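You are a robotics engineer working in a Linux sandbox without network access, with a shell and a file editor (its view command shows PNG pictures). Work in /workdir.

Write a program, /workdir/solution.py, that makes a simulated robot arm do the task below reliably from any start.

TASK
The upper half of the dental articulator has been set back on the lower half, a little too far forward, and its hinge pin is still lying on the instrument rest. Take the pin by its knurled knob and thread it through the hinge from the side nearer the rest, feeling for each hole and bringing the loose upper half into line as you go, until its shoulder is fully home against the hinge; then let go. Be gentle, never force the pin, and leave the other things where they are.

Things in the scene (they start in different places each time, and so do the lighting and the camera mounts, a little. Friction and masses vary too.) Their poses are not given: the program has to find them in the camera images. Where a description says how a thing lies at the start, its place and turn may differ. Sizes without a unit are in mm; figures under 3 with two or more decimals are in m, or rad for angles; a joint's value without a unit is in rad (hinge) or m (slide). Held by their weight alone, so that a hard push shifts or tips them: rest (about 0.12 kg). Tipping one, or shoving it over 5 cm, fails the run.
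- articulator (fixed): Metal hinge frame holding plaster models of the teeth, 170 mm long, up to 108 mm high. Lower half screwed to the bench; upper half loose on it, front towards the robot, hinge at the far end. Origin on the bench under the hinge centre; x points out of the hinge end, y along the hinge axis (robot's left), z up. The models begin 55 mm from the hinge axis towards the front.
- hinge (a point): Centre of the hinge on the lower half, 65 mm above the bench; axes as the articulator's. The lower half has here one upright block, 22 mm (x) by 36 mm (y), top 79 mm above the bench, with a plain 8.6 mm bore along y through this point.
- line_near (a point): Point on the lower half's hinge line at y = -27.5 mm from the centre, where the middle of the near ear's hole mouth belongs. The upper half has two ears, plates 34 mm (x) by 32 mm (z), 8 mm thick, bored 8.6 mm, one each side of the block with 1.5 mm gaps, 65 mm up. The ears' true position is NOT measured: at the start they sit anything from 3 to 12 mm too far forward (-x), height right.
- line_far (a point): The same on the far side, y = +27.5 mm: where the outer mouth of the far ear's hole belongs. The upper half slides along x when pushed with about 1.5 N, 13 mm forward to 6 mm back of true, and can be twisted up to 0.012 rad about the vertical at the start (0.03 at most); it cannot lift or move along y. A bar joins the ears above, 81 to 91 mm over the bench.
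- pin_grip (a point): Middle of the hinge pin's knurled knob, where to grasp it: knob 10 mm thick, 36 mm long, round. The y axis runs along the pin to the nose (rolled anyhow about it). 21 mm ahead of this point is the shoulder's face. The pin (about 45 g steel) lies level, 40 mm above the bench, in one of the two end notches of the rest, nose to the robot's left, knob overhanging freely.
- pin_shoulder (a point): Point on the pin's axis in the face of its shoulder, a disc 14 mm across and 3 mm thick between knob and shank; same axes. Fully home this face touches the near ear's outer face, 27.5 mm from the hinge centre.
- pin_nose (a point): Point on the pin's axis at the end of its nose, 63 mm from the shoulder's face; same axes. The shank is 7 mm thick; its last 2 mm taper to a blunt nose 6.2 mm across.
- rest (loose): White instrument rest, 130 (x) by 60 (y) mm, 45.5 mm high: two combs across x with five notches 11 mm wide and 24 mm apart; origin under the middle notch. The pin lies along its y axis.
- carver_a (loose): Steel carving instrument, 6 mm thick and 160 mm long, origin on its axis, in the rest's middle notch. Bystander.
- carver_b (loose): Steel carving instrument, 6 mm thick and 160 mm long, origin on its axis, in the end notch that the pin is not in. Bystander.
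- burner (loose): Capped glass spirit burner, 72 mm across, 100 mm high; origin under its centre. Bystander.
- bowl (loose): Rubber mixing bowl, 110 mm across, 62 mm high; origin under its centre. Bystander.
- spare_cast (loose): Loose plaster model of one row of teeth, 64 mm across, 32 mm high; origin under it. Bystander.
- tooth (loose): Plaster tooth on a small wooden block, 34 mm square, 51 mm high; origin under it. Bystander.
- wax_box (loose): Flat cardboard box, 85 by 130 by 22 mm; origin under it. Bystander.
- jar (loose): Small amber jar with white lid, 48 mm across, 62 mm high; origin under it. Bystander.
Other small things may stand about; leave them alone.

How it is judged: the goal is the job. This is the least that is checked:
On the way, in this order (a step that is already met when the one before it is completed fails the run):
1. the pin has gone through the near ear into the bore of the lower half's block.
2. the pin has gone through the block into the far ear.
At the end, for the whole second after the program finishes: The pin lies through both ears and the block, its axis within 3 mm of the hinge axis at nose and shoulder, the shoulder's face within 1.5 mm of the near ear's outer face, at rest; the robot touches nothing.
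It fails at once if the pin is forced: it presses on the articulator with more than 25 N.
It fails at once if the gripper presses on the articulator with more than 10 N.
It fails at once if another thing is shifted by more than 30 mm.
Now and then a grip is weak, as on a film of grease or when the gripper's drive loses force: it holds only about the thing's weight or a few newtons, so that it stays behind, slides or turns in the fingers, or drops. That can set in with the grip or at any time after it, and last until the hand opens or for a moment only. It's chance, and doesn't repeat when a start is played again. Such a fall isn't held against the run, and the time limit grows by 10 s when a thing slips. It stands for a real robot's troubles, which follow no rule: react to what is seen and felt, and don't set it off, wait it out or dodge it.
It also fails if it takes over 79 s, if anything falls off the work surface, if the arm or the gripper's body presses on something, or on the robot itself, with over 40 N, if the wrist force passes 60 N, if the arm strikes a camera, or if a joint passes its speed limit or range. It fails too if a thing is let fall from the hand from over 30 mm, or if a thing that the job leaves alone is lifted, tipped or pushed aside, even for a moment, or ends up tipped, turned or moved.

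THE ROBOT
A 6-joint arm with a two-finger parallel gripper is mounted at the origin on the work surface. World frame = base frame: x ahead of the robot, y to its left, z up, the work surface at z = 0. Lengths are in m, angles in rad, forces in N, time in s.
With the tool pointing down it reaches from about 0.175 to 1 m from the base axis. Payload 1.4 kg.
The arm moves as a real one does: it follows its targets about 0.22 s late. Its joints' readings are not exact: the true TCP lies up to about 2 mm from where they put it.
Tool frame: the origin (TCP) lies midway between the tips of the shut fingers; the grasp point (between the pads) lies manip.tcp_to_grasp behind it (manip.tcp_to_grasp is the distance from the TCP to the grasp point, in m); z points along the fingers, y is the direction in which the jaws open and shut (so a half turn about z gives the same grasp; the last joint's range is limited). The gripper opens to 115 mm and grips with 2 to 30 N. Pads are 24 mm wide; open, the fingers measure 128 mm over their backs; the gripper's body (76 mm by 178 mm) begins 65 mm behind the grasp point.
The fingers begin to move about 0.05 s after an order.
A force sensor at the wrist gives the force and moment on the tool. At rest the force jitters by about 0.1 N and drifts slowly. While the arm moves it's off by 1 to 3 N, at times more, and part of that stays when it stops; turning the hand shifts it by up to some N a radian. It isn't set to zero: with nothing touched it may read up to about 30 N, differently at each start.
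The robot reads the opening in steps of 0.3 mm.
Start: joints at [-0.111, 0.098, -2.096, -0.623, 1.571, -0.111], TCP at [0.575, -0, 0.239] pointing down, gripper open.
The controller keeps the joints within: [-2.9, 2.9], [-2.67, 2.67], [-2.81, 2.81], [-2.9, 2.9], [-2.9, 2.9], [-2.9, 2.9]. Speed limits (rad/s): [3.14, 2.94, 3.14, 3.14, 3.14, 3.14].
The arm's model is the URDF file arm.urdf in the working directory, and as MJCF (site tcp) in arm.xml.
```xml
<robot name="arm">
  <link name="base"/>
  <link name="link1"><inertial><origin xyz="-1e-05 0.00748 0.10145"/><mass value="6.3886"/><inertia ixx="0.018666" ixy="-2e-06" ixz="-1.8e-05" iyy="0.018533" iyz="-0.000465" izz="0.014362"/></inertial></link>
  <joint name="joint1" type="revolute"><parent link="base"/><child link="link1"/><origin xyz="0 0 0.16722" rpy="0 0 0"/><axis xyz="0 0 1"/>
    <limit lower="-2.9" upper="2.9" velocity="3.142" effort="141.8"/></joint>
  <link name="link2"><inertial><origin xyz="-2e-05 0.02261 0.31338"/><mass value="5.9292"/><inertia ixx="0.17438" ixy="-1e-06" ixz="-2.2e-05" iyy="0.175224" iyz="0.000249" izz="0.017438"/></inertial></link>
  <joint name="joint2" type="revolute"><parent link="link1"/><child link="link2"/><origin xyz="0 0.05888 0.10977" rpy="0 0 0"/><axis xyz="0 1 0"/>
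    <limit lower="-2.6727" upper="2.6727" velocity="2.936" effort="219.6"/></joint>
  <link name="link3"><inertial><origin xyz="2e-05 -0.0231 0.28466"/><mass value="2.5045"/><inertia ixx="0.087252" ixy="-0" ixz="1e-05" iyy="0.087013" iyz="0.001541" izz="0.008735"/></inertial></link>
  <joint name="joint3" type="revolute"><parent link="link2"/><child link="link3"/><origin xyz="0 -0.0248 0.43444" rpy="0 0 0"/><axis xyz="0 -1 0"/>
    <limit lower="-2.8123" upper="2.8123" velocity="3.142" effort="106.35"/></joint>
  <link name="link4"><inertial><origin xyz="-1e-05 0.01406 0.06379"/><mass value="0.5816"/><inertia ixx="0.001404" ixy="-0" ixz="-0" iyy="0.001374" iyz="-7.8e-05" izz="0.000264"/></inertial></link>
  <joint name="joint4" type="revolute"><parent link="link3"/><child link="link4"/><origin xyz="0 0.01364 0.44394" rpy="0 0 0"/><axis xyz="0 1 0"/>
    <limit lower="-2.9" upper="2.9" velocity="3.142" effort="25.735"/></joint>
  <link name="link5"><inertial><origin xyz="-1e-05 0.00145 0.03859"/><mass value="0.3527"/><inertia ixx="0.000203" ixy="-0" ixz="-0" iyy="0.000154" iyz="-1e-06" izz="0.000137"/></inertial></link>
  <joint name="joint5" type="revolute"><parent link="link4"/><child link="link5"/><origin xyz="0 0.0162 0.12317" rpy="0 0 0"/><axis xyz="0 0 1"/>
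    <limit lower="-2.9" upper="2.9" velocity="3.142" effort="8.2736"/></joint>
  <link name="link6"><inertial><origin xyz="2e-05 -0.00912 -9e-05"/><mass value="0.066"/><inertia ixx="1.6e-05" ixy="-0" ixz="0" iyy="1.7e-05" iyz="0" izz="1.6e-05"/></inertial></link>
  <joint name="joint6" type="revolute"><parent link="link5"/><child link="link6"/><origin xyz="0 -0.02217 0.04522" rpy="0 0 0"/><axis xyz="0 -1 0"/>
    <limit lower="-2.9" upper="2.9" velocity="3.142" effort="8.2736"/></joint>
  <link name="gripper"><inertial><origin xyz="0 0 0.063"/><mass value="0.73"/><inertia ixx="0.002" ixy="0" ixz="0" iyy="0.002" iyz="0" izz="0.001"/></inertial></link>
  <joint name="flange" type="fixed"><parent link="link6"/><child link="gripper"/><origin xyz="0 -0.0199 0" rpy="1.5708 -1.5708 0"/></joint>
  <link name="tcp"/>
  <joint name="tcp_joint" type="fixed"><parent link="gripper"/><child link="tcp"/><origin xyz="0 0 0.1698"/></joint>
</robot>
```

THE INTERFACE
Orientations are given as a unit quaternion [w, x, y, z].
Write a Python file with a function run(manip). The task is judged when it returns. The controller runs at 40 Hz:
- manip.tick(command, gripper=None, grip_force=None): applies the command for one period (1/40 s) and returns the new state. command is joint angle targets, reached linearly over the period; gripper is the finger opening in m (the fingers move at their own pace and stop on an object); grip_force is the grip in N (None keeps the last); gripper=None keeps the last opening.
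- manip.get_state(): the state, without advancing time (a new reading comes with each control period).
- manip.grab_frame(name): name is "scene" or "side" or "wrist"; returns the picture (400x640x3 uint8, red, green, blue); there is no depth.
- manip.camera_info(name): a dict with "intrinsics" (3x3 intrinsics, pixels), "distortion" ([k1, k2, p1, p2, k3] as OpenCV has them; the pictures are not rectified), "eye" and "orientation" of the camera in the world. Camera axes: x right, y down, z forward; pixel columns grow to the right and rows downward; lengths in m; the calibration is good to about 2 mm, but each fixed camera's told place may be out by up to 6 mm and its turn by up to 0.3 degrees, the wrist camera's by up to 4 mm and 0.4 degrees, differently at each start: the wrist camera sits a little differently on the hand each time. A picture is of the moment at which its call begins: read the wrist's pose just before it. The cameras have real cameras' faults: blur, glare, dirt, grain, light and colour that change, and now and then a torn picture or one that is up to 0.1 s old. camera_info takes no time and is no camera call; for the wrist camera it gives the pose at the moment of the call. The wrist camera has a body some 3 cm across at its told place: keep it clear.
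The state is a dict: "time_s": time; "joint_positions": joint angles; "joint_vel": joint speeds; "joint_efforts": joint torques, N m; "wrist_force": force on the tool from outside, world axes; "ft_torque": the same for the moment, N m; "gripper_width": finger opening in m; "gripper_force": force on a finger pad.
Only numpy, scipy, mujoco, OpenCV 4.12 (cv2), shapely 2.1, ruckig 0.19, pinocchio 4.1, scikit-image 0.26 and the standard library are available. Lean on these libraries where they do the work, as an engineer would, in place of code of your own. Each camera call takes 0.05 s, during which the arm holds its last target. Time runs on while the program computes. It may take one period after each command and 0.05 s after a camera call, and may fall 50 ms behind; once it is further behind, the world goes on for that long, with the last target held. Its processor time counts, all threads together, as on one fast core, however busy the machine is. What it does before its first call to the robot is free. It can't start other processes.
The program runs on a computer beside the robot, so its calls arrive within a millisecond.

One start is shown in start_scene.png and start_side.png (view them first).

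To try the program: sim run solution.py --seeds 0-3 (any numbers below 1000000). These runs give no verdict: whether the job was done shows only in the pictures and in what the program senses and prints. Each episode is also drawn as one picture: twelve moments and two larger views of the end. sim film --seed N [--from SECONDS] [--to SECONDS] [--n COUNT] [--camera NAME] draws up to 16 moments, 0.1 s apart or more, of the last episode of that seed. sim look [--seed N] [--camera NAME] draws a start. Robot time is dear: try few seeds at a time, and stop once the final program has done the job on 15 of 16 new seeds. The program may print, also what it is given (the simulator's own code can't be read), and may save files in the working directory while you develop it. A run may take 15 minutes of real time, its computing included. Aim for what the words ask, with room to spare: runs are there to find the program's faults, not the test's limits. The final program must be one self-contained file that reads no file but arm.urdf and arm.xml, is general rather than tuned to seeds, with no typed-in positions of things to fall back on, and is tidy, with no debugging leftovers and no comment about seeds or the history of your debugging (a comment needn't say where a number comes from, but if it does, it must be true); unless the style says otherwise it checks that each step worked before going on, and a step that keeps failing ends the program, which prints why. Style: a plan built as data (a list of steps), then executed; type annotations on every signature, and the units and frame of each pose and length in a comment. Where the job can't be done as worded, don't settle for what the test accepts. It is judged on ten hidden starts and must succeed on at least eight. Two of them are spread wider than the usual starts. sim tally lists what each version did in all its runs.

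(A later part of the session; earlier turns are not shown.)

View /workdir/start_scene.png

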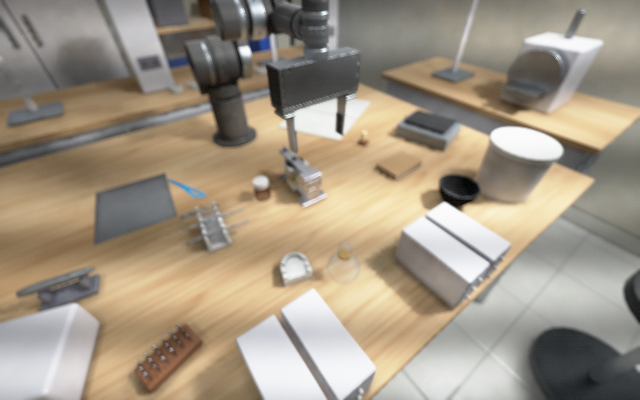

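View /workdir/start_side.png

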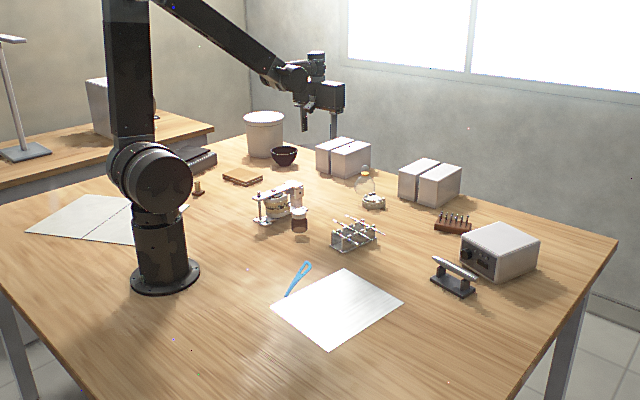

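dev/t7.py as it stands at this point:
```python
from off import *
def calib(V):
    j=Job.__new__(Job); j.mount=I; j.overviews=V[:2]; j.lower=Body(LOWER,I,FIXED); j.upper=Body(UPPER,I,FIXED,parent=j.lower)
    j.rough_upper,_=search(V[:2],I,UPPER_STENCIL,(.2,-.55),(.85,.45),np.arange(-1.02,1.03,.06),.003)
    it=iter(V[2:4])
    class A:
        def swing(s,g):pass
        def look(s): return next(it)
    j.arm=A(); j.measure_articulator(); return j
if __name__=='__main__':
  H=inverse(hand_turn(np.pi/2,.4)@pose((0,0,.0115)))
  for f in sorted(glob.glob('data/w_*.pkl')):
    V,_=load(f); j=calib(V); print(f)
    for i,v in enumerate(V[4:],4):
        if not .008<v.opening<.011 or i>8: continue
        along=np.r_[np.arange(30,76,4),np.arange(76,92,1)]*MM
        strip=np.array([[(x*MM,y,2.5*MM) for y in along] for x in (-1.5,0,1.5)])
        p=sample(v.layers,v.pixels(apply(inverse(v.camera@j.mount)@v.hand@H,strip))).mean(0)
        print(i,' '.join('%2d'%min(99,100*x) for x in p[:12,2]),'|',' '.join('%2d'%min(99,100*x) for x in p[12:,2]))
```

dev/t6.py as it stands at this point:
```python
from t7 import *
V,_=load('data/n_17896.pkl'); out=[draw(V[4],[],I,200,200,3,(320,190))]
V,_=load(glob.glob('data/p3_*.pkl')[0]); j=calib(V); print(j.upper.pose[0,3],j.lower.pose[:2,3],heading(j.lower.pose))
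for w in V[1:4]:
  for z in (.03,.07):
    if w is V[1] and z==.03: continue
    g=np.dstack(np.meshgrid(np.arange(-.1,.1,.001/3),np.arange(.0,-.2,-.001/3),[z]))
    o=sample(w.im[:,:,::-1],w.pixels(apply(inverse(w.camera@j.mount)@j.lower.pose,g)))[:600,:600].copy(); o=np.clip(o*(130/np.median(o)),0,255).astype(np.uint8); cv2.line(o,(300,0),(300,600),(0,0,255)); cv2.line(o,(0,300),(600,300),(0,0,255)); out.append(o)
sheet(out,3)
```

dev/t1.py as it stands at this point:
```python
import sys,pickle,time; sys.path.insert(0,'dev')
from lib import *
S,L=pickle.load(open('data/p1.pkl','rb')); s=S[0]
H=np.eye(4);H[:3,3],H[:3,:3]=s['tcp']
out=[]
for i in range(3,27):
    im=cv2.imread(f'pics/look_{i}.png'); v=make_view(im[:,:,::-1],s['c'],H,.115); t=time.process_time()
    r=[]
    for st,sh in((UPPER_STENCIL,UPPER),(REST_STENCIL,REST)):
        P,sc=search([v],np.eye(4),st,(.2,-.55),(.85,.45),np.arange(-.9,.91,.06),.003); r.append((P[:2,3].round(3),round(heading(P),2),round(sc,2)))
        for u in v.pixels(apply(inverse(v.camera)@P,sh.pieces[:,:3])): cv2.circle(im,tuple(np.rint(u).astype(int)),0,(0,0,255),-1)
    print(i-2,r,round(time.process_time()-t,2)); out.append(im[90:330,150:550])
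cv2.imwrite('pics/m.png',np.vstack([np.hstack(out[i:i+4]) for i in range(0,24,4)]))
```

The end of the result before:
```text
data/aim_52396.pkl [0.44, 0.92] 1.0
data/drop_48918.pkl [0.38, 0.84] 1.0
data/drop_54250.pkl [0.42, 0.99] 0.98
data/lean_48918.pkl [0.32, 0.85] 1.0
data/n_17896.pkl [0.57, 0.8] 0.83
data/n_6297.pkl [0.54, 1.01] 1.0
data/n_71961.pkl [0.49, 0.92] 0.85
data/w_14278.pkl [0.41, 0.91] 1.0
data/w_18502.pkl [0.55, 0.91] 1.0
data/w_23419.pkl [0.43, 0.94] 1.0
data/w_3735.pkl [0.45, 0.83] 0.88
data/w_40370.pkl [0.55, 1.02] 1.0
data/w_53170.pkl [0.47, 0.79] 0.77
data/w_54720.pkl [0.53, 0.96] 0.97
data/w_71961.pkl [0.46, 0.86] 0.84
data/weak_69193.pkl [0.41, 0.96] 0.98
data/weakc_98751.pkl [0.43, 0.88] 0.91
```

```bash
cd /workdir; sim run solution.py --seeds 200-203 | grep -v drawn; sim run solution.py --seeds 204-207 | grep -v drawn
```

```text
seed 200: ran (38.53 s, 1.11 s of it while the program computed)
  peaks (forces smoothed over 0.04 s; joint_speed as a share of its limit): {'wrist_N': 6.88, 'joint_speed': 0.63}
  printed:
    The shoulder is felt with 5.6 N, 63.6 mm in.
    37.2 s: the pin is home.
seed 201: ran (36.61 s, 0.98 s of it while the program computed)
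  peaks (forces smoothed over 0.04 s; joint_speed as a share of its limit): {'wrist_N': 6.42, 'joint_speed': 0.64}
  printed:
    The shoulder is felt with 5.5 N, 62.4 mm in.
    35.3 s: the pin is home.
seed 202: ran (37.13 s, 0.98 s of it while the program computed)
  peaks (forces smoothed over 0.04 s; joint_speed as a share of its limit): {'wrist_N': 6.65, 'joint_speed': 0.64}
  printed:
    The shoulder is felt with 5.1 N, 62.6 mm in.
    35.8 s: the pin is home.
seed 203: ran (38.96 s, 1.08 s of it while the program computed)
  peaks (forces smoothed over 0.04 s; joint_speed as a share of its limit): {'wrist_N': 6.59, 'joint_speed': 0.63}
  printed:
    The shoulder is felt with 5.7 N, 63.5 mm in.
    37.6 s: the pin is home.
4 run
seed 204: ran (36.75 s, 1.0 s of it while the program computed)
  peaks (forces smoothed over 0.04 s; joint_speed as a share of its limit): {'wrist_N': 6.36, 'joint_speed': 0.63}
  printed:
    The shoulder is felt with 5.7 N, 62.3 mm in.
    35.4 s: the pin is home.
seed 205: ran (36.57 s, 1.02 s of it while the program computed)
  peaks (forces smoothed over 0.04 s; joint_speed as a share of its limit): {'wrist_N': 6.22, 'joint_speed': 0.64}
  printed:
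    The shoulder is felt with 5.5 N, 62.7 mm in.
    35.2 s: the pin is home.
seed 206: ran (45.6 s, 1.15 s of it while the program computed)
  peaks (forces smoothed over 0.04 s; joint_speed as a share of its limit): {'wrist_N': 6.18, 'joint_speed': 0.63}
  printed:
    15.2 s: could not lift the pin: the grip is weak
    The shoulder is felt with 5.4 N, 62.2 mm in.
    44.2 s: the pin is home.
seed 207: ran (37.84 s, 1.07 s of it while the program computed)
  peaks (forces smoothed over 0.04 s; joint_speed as a share of its limit): {'wrist_N': 6.34, 'joint_speed': 0.63}
  printed:
    The shoulder is felt with 5.5 N, 63.0 mm in.
    36.5 s: the pin is home.
4 run
```

```bash
cd /workdir; sim run solution.py --seeds 208-211 | grep -v drawn; sim run solution.py --seeds 212-215 | grep -v drawn
python - <<'E'
import cv2,glob,numpy as np
o=[]
for s in range(200,216):
    im=cv2.imread(sorted(glob.glob(f'pics/film_*_{s}.png'))[-1]); w=im[675:,:600]; c=w[130:310,150:450].copy(); c=cv2.resize(c,None,fx=1.6,fy=1.6,interpolation=cv2.INTER_CUBIC); cv2.putText(c,str(s),(5,20),0,.7,(255,0,0),2); o.append(c)
cv2.imwrite('pics/m.png',np.vstack([np.hstack(o[i:i+4]) for i in range(0,16,4)]))
o=[]
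for s in range(200,216):
    im=cv2.imread(sorted(glob.glob(f'pics/film_*_{s}.png'))[-1]); o.append(cv2.resize(np.hstack([im[60:200,20:280],im[510:650,920:1180]]),None,fx=1.25,fy=1.25,interpolation=cv2.INTER_CUBIC))
o+=[o[0]*0]*2
cv2.imwrite('pics/m2.png',np.vstack([np.hstack(o[i:i+3]) for i in range(0,18,3)]))
E
```

View /workdir/pics/m.png

View /workdir/pics/m2.png

```text
seed 208: ran (36.37 s, 0.99 s of it while the program computed)
  peaks (forces smoothed over 0.04 s; joint_speed as a share of its limit): {'wrist_N': 6.41, 'joint_speed': 0.64}
  printed:
    The shoulder is felt with 5.3 N, 63.5 mm in.
    35.0 s: the pin is home.
seed 209: ran (45.95 s, 1.23 s of it while the program computed)
  peaks (forces smoothed over 0.04 s; joint_speed as a share of its limit): {'wrist_N': 6.62, 'joint_speed': 0.63}
  printed:
    15.2 s: could not lift the pin: the pin has slipped in the fingers
    The shoulder is felt with 5.8 N, 62.5 mm in.
    44.6 s: the pin is home.
seed 210: ran (38.08 s, 0.97 s of it while the program computed)
  peaks (forces smoothed over 0.04 s; joint_speed as a share of its limit): {'wrist_N': 6.32, 'joint_speed': 0.63}
  printed:
    The shoulder is felt with 5.2 N, 62.1 mm in.
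    36.7 s: the pin is home.
seed 211: ran (37.76 s, 1.03 s of it while the program computed)
  peaks (forces smoothed over 0.04 s; joint_speed as a share of its limit): {'wrist_N': 6.34, 'joint_speed': 0.64}
  printed:
    The shoulder is felt with 5.8 N, 63.1 mm in.
    36.4 s: the pin is home.
4 run
seed 212: ran (38.08 s, 1.07 s of it while the program computed)
  peaks (forces smoothed over 0.04 s; joint_speed as a share of its limit): {'wrist_N': 6.28, 'joint_speed': 0.64}
  printed:
    The shoulder is felt with 5.2 N, 62.6 mm in.
    36.7 s: the pin is home.
seed 213: ran (35.45 s, 0.97 s of it while the program computed)
  peaks (forces smoothed over 0.04 s; joint_speed as a share of its limit): {'wrist_N': 6.42, 'joint_speed': 0.64}
  printed:
    The shoulder is felt with 5.1 N, 63.0 mm in.
    34.1 s: the pin is home.
seed 214: ran (37.63 s, 1.1 s of it while the program computed)
  peaks (forces smoothed over 0.04 s; joint_speed as a share of its limit): {'wrist_N': 6.33, 'joint_speed': 0.64}
  printed:
    The shoulder is felt with 5.6 N, 63.2 mm in.
    36.3 s: the pin is home.
seed 215: ran (40.26 s, 1.01 s of it while the program computed)
  peaks (forces smoothed over 0.04 s; joint_speed as a share of its limit): {'wrist_N': 7.48, 'joint_speed': 0.64}
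  printed:
    34.7 s: could not push the pin home: the pin sticks short of home
    The shoulder is felt with 4.6 N, 62.5 mm in.
    38.9 s: the pin is home.
4 run
```

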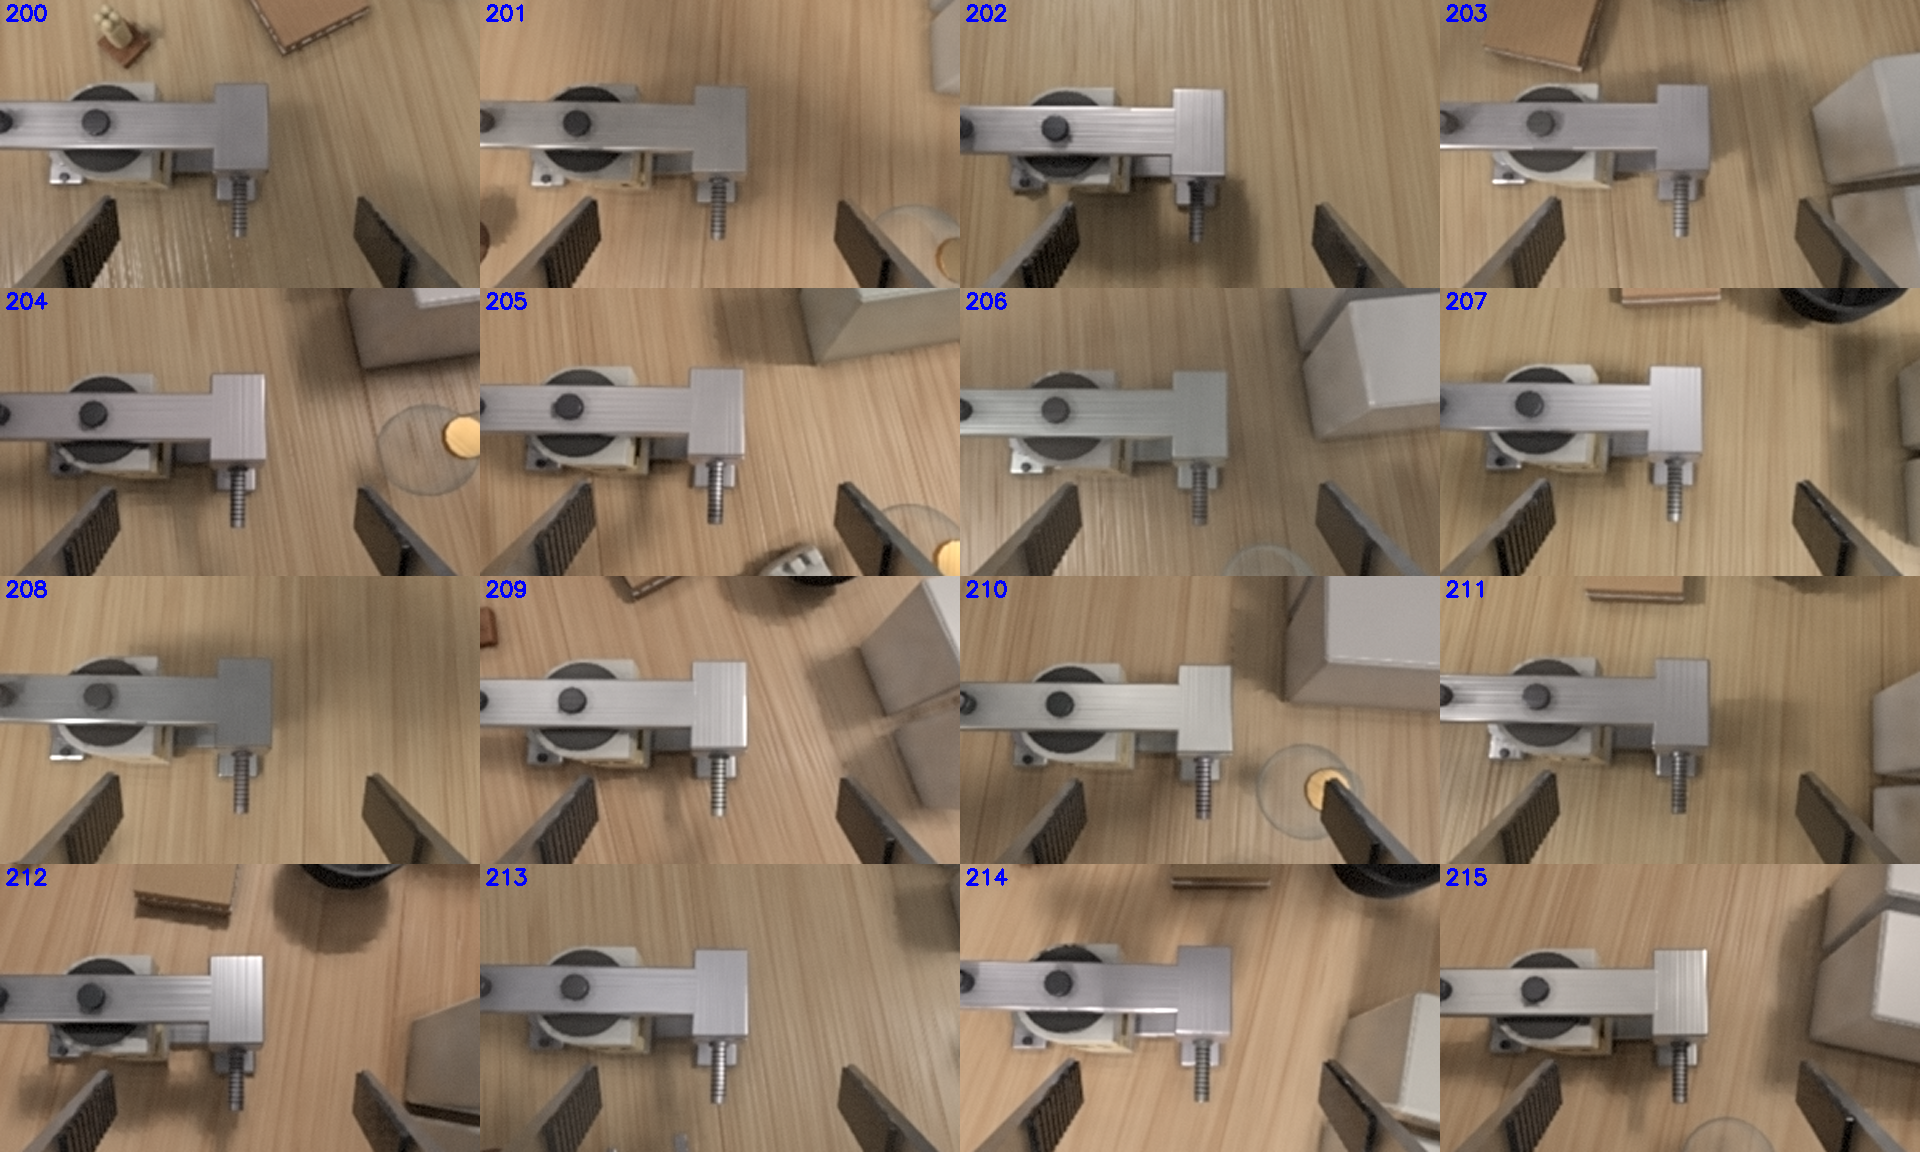

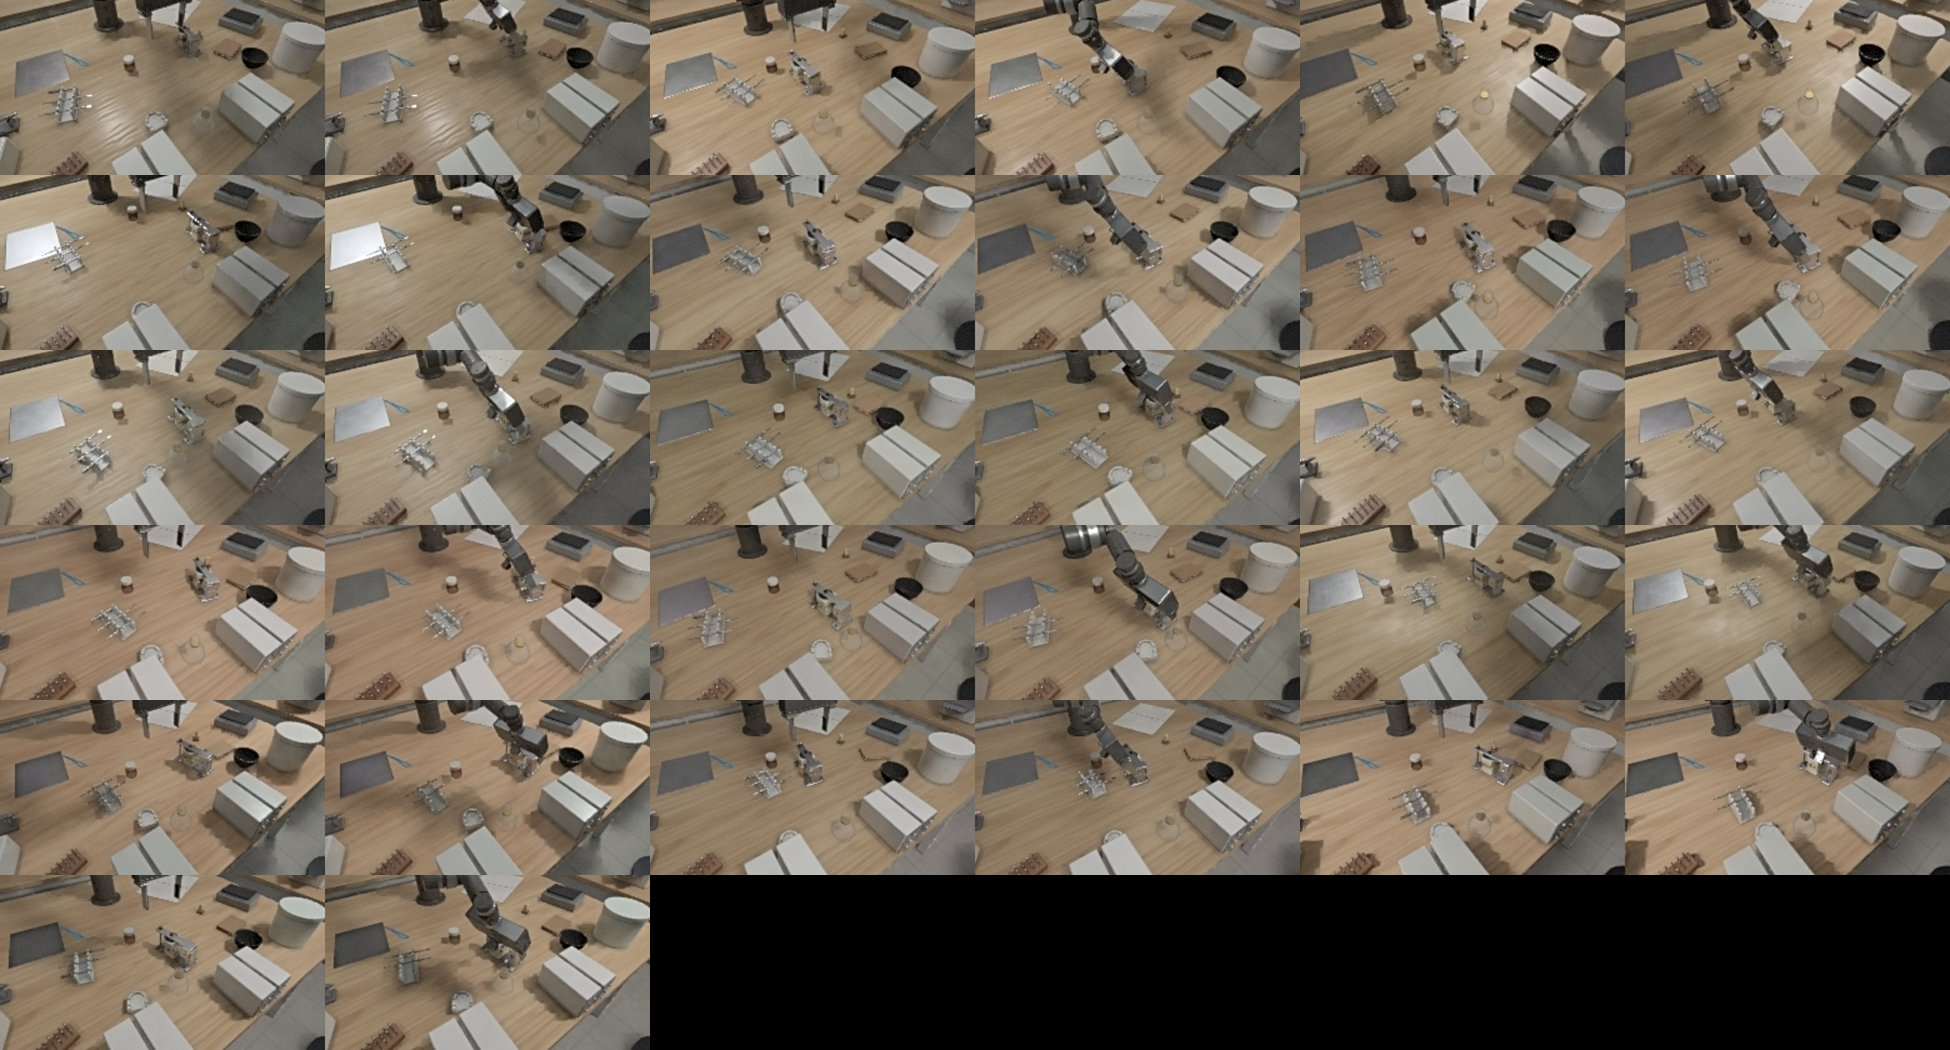

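```bash
cd /workdir; python - <<'E'
import ast,re
src=open('solution.py').read(); t=ast.parse(src)
for n in ast.walk(t):
    if isinstance(n,ast.FunctionDef):
        if n.returns is None or any(a.annotation is None and a.arg!='self' for a in n.args.args): print('unannotated',n.name)
        if len(re.findall(r'\b'+n.name+r'\b',src))<2 and n.name not in('run','__init__'): print('unused',n.name)
for w in set(re.findall(r'\b[A-Z][A-Z_]{2,}\b',src)):
    if len(re.findall(r'\b'+w+r'\b',src))<2: print('unused',w)
print(len(src.splitlines()),'lines')
E
grep -nEi 'seed|debug|dbg|pickle|print\(' solution.py; sim tally solution.py
```

```text
unused BORDER_REPLICATE
unused INTER_LINEAR
unused BORDER_CONSTANT
1236 lines
1100:        print(f"The shoulder is felt with {-self.load()[1]:.1f} N, {self.aim[1] / MM:.1f} mm in.")
1225:            print(f"{job.arm.state['time_s']:.1f} s: could not {names[index]}: {failure}")
1228:                print("Giving up: this step keeps failing.")
1233:                print(f"Giving up: no way back, {second}.")
1236:    print(f"{job.arm.state['time_s']:.1f} s: the pin is home.")
versions 1-9: 20 runs
version 10, dev/run_aim.py: 1 runs, on seeds 26; peak wrist force 7 N, highest fall 0 mm, largest shift of a thing to be left alone 0 mm
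version 11, dev/run_drop.py: 1 runs, on seeds 43; peak wrist force 7 N, highest fall 72 mm, largest shift of a thing to be left alone 34 mm
version 12, dev/run_weak.py: 1 runs, on seeds 29; peak wrist force 6 N, highest fall 2 mm, largest shift of a thing to be left alone 0 mm
version 13, dev/run_pitch.py: 1 runs, on seeds 27; peak wrist force 6 N, highest fall 0 mm, largest shift of a thing to be left alone 0 mm
version 14, dev/run_lean.py: 1 runs, on seeds 43; peak wrist force 7 N, highest fall 0 mm, largest shift of a thing to be left alone 0 mm
version 15, solution.py: 4 runs, on seeds 100-103; peak wrist force 14 N, highest fall 2 mm, largest shift of a thing to be left alone 24 mm
version 16, dev/run_weakc.py: 1 runs, on seeds 101; peak wrist force 6 N, highest fall 2 mm, largest shift of a thing to be left alone 0 mm
version 17, solution.py: 8 runs, on seeds 104-111; peak wrist force 61 N, highest fall 0 mm, largest shift of a thing to be left alone 8 mm
version 18, dev/run_plain.py: 1 runs, on seeds 104; peak wrist force 2 N, highest fall 0 mm, largest shift of a thing to be left alone 0 mm
version 19, dev/p3.py: 1 runs, on seeds 107; peak wrist force 2 N, highest fall 0 mm, largest shift of a thing to be left alone 0 mm
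version 20, dev/run_plain.py: 3 runs, on seeds 11,104,107; peak wrist force 7 N, highest fall 0 mm, largest shift of a thing to be left alone 0 mm
version 21, solution.py as it stands: 16 runs, on seeds 200-215; peak wrist force 8 N, highest fall 0 mm, largest shift of a thing to be left alone 1 mm
```

```bash
cd /workdir; cat > dev/t6.py <<'E'
from t7 import *
V,_=load('data/drop_48918.pkl'); j=calib(V); out=[]
for i in (4,8,9,10,11,12):
    w=V[i]; g=np.dstack(np.meshgrid(np.arange(.32,.56,.0005),np.arange(-.24,-.5,-.0005),[.04]))
    o=sample(w.im[:,:,::-1],w.pixels(apply(inverse(w.camera@j.mount),g))); o=np.clip(o*(130/np.median(w.im[:280])),0,255).astype(np.uint8)
    for k in range(0,520,60): cv2.line(o,(k,0),(k,520),(255,0,0)); cv2.line(o,(0,k),(480,k),(255,0,0))
    cv2.putText(o,'%.1f s'%w.t,(5,25),0,.8,(0,0,255),2); out.append(o)
sheet(out,3)
E
python dev/t6.py
```

View /workdir/pics/m.png

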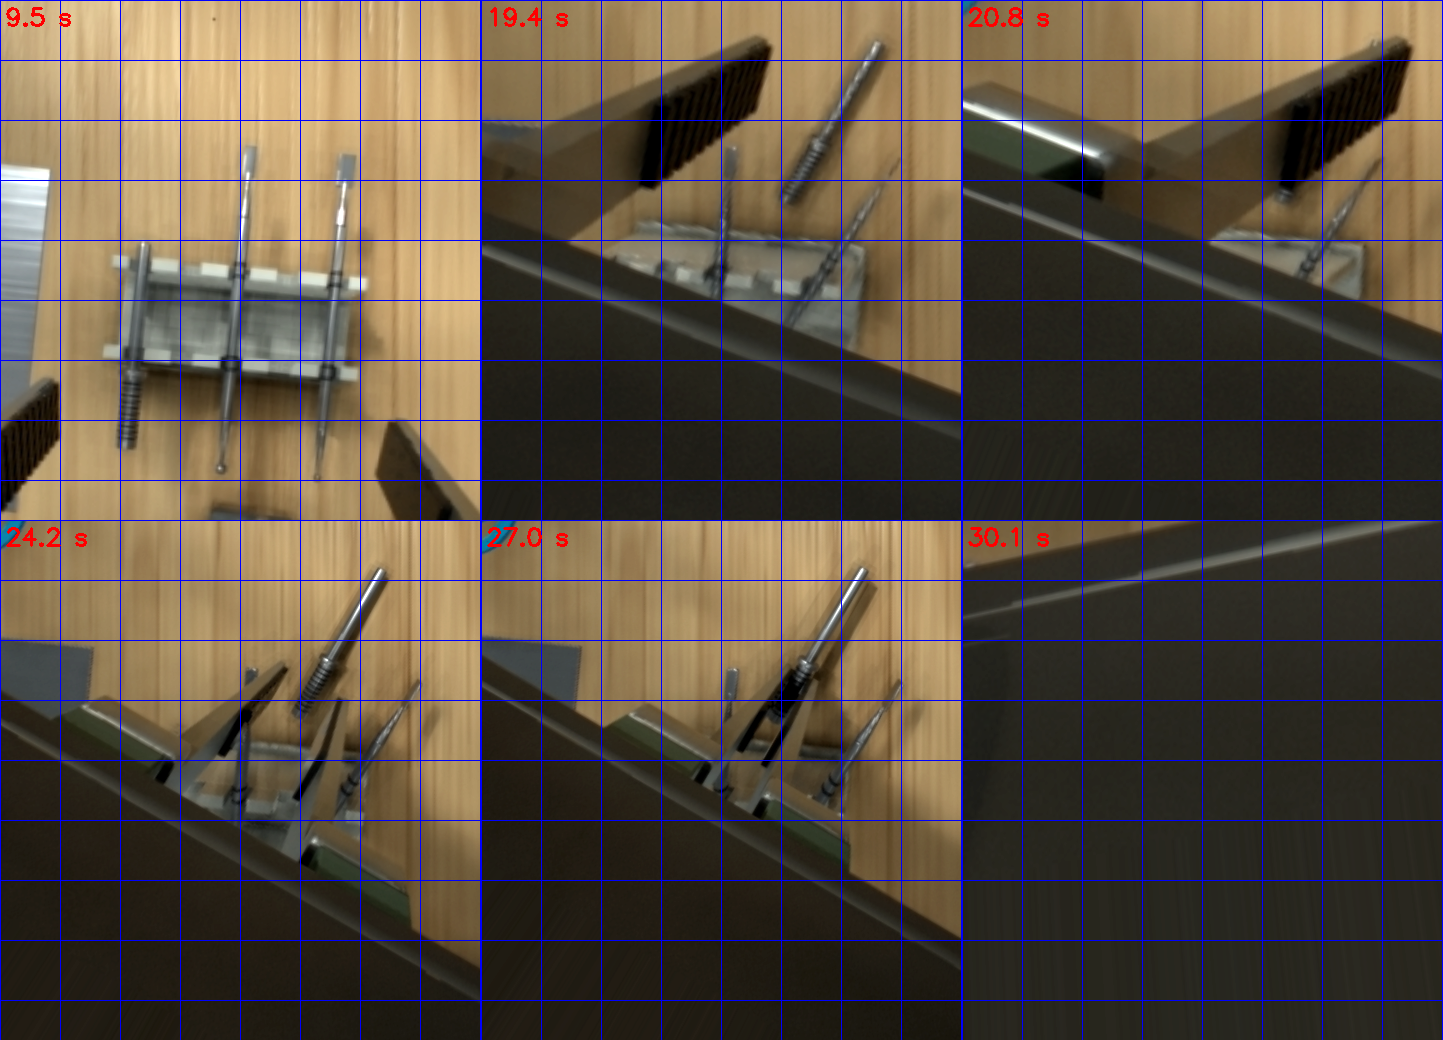

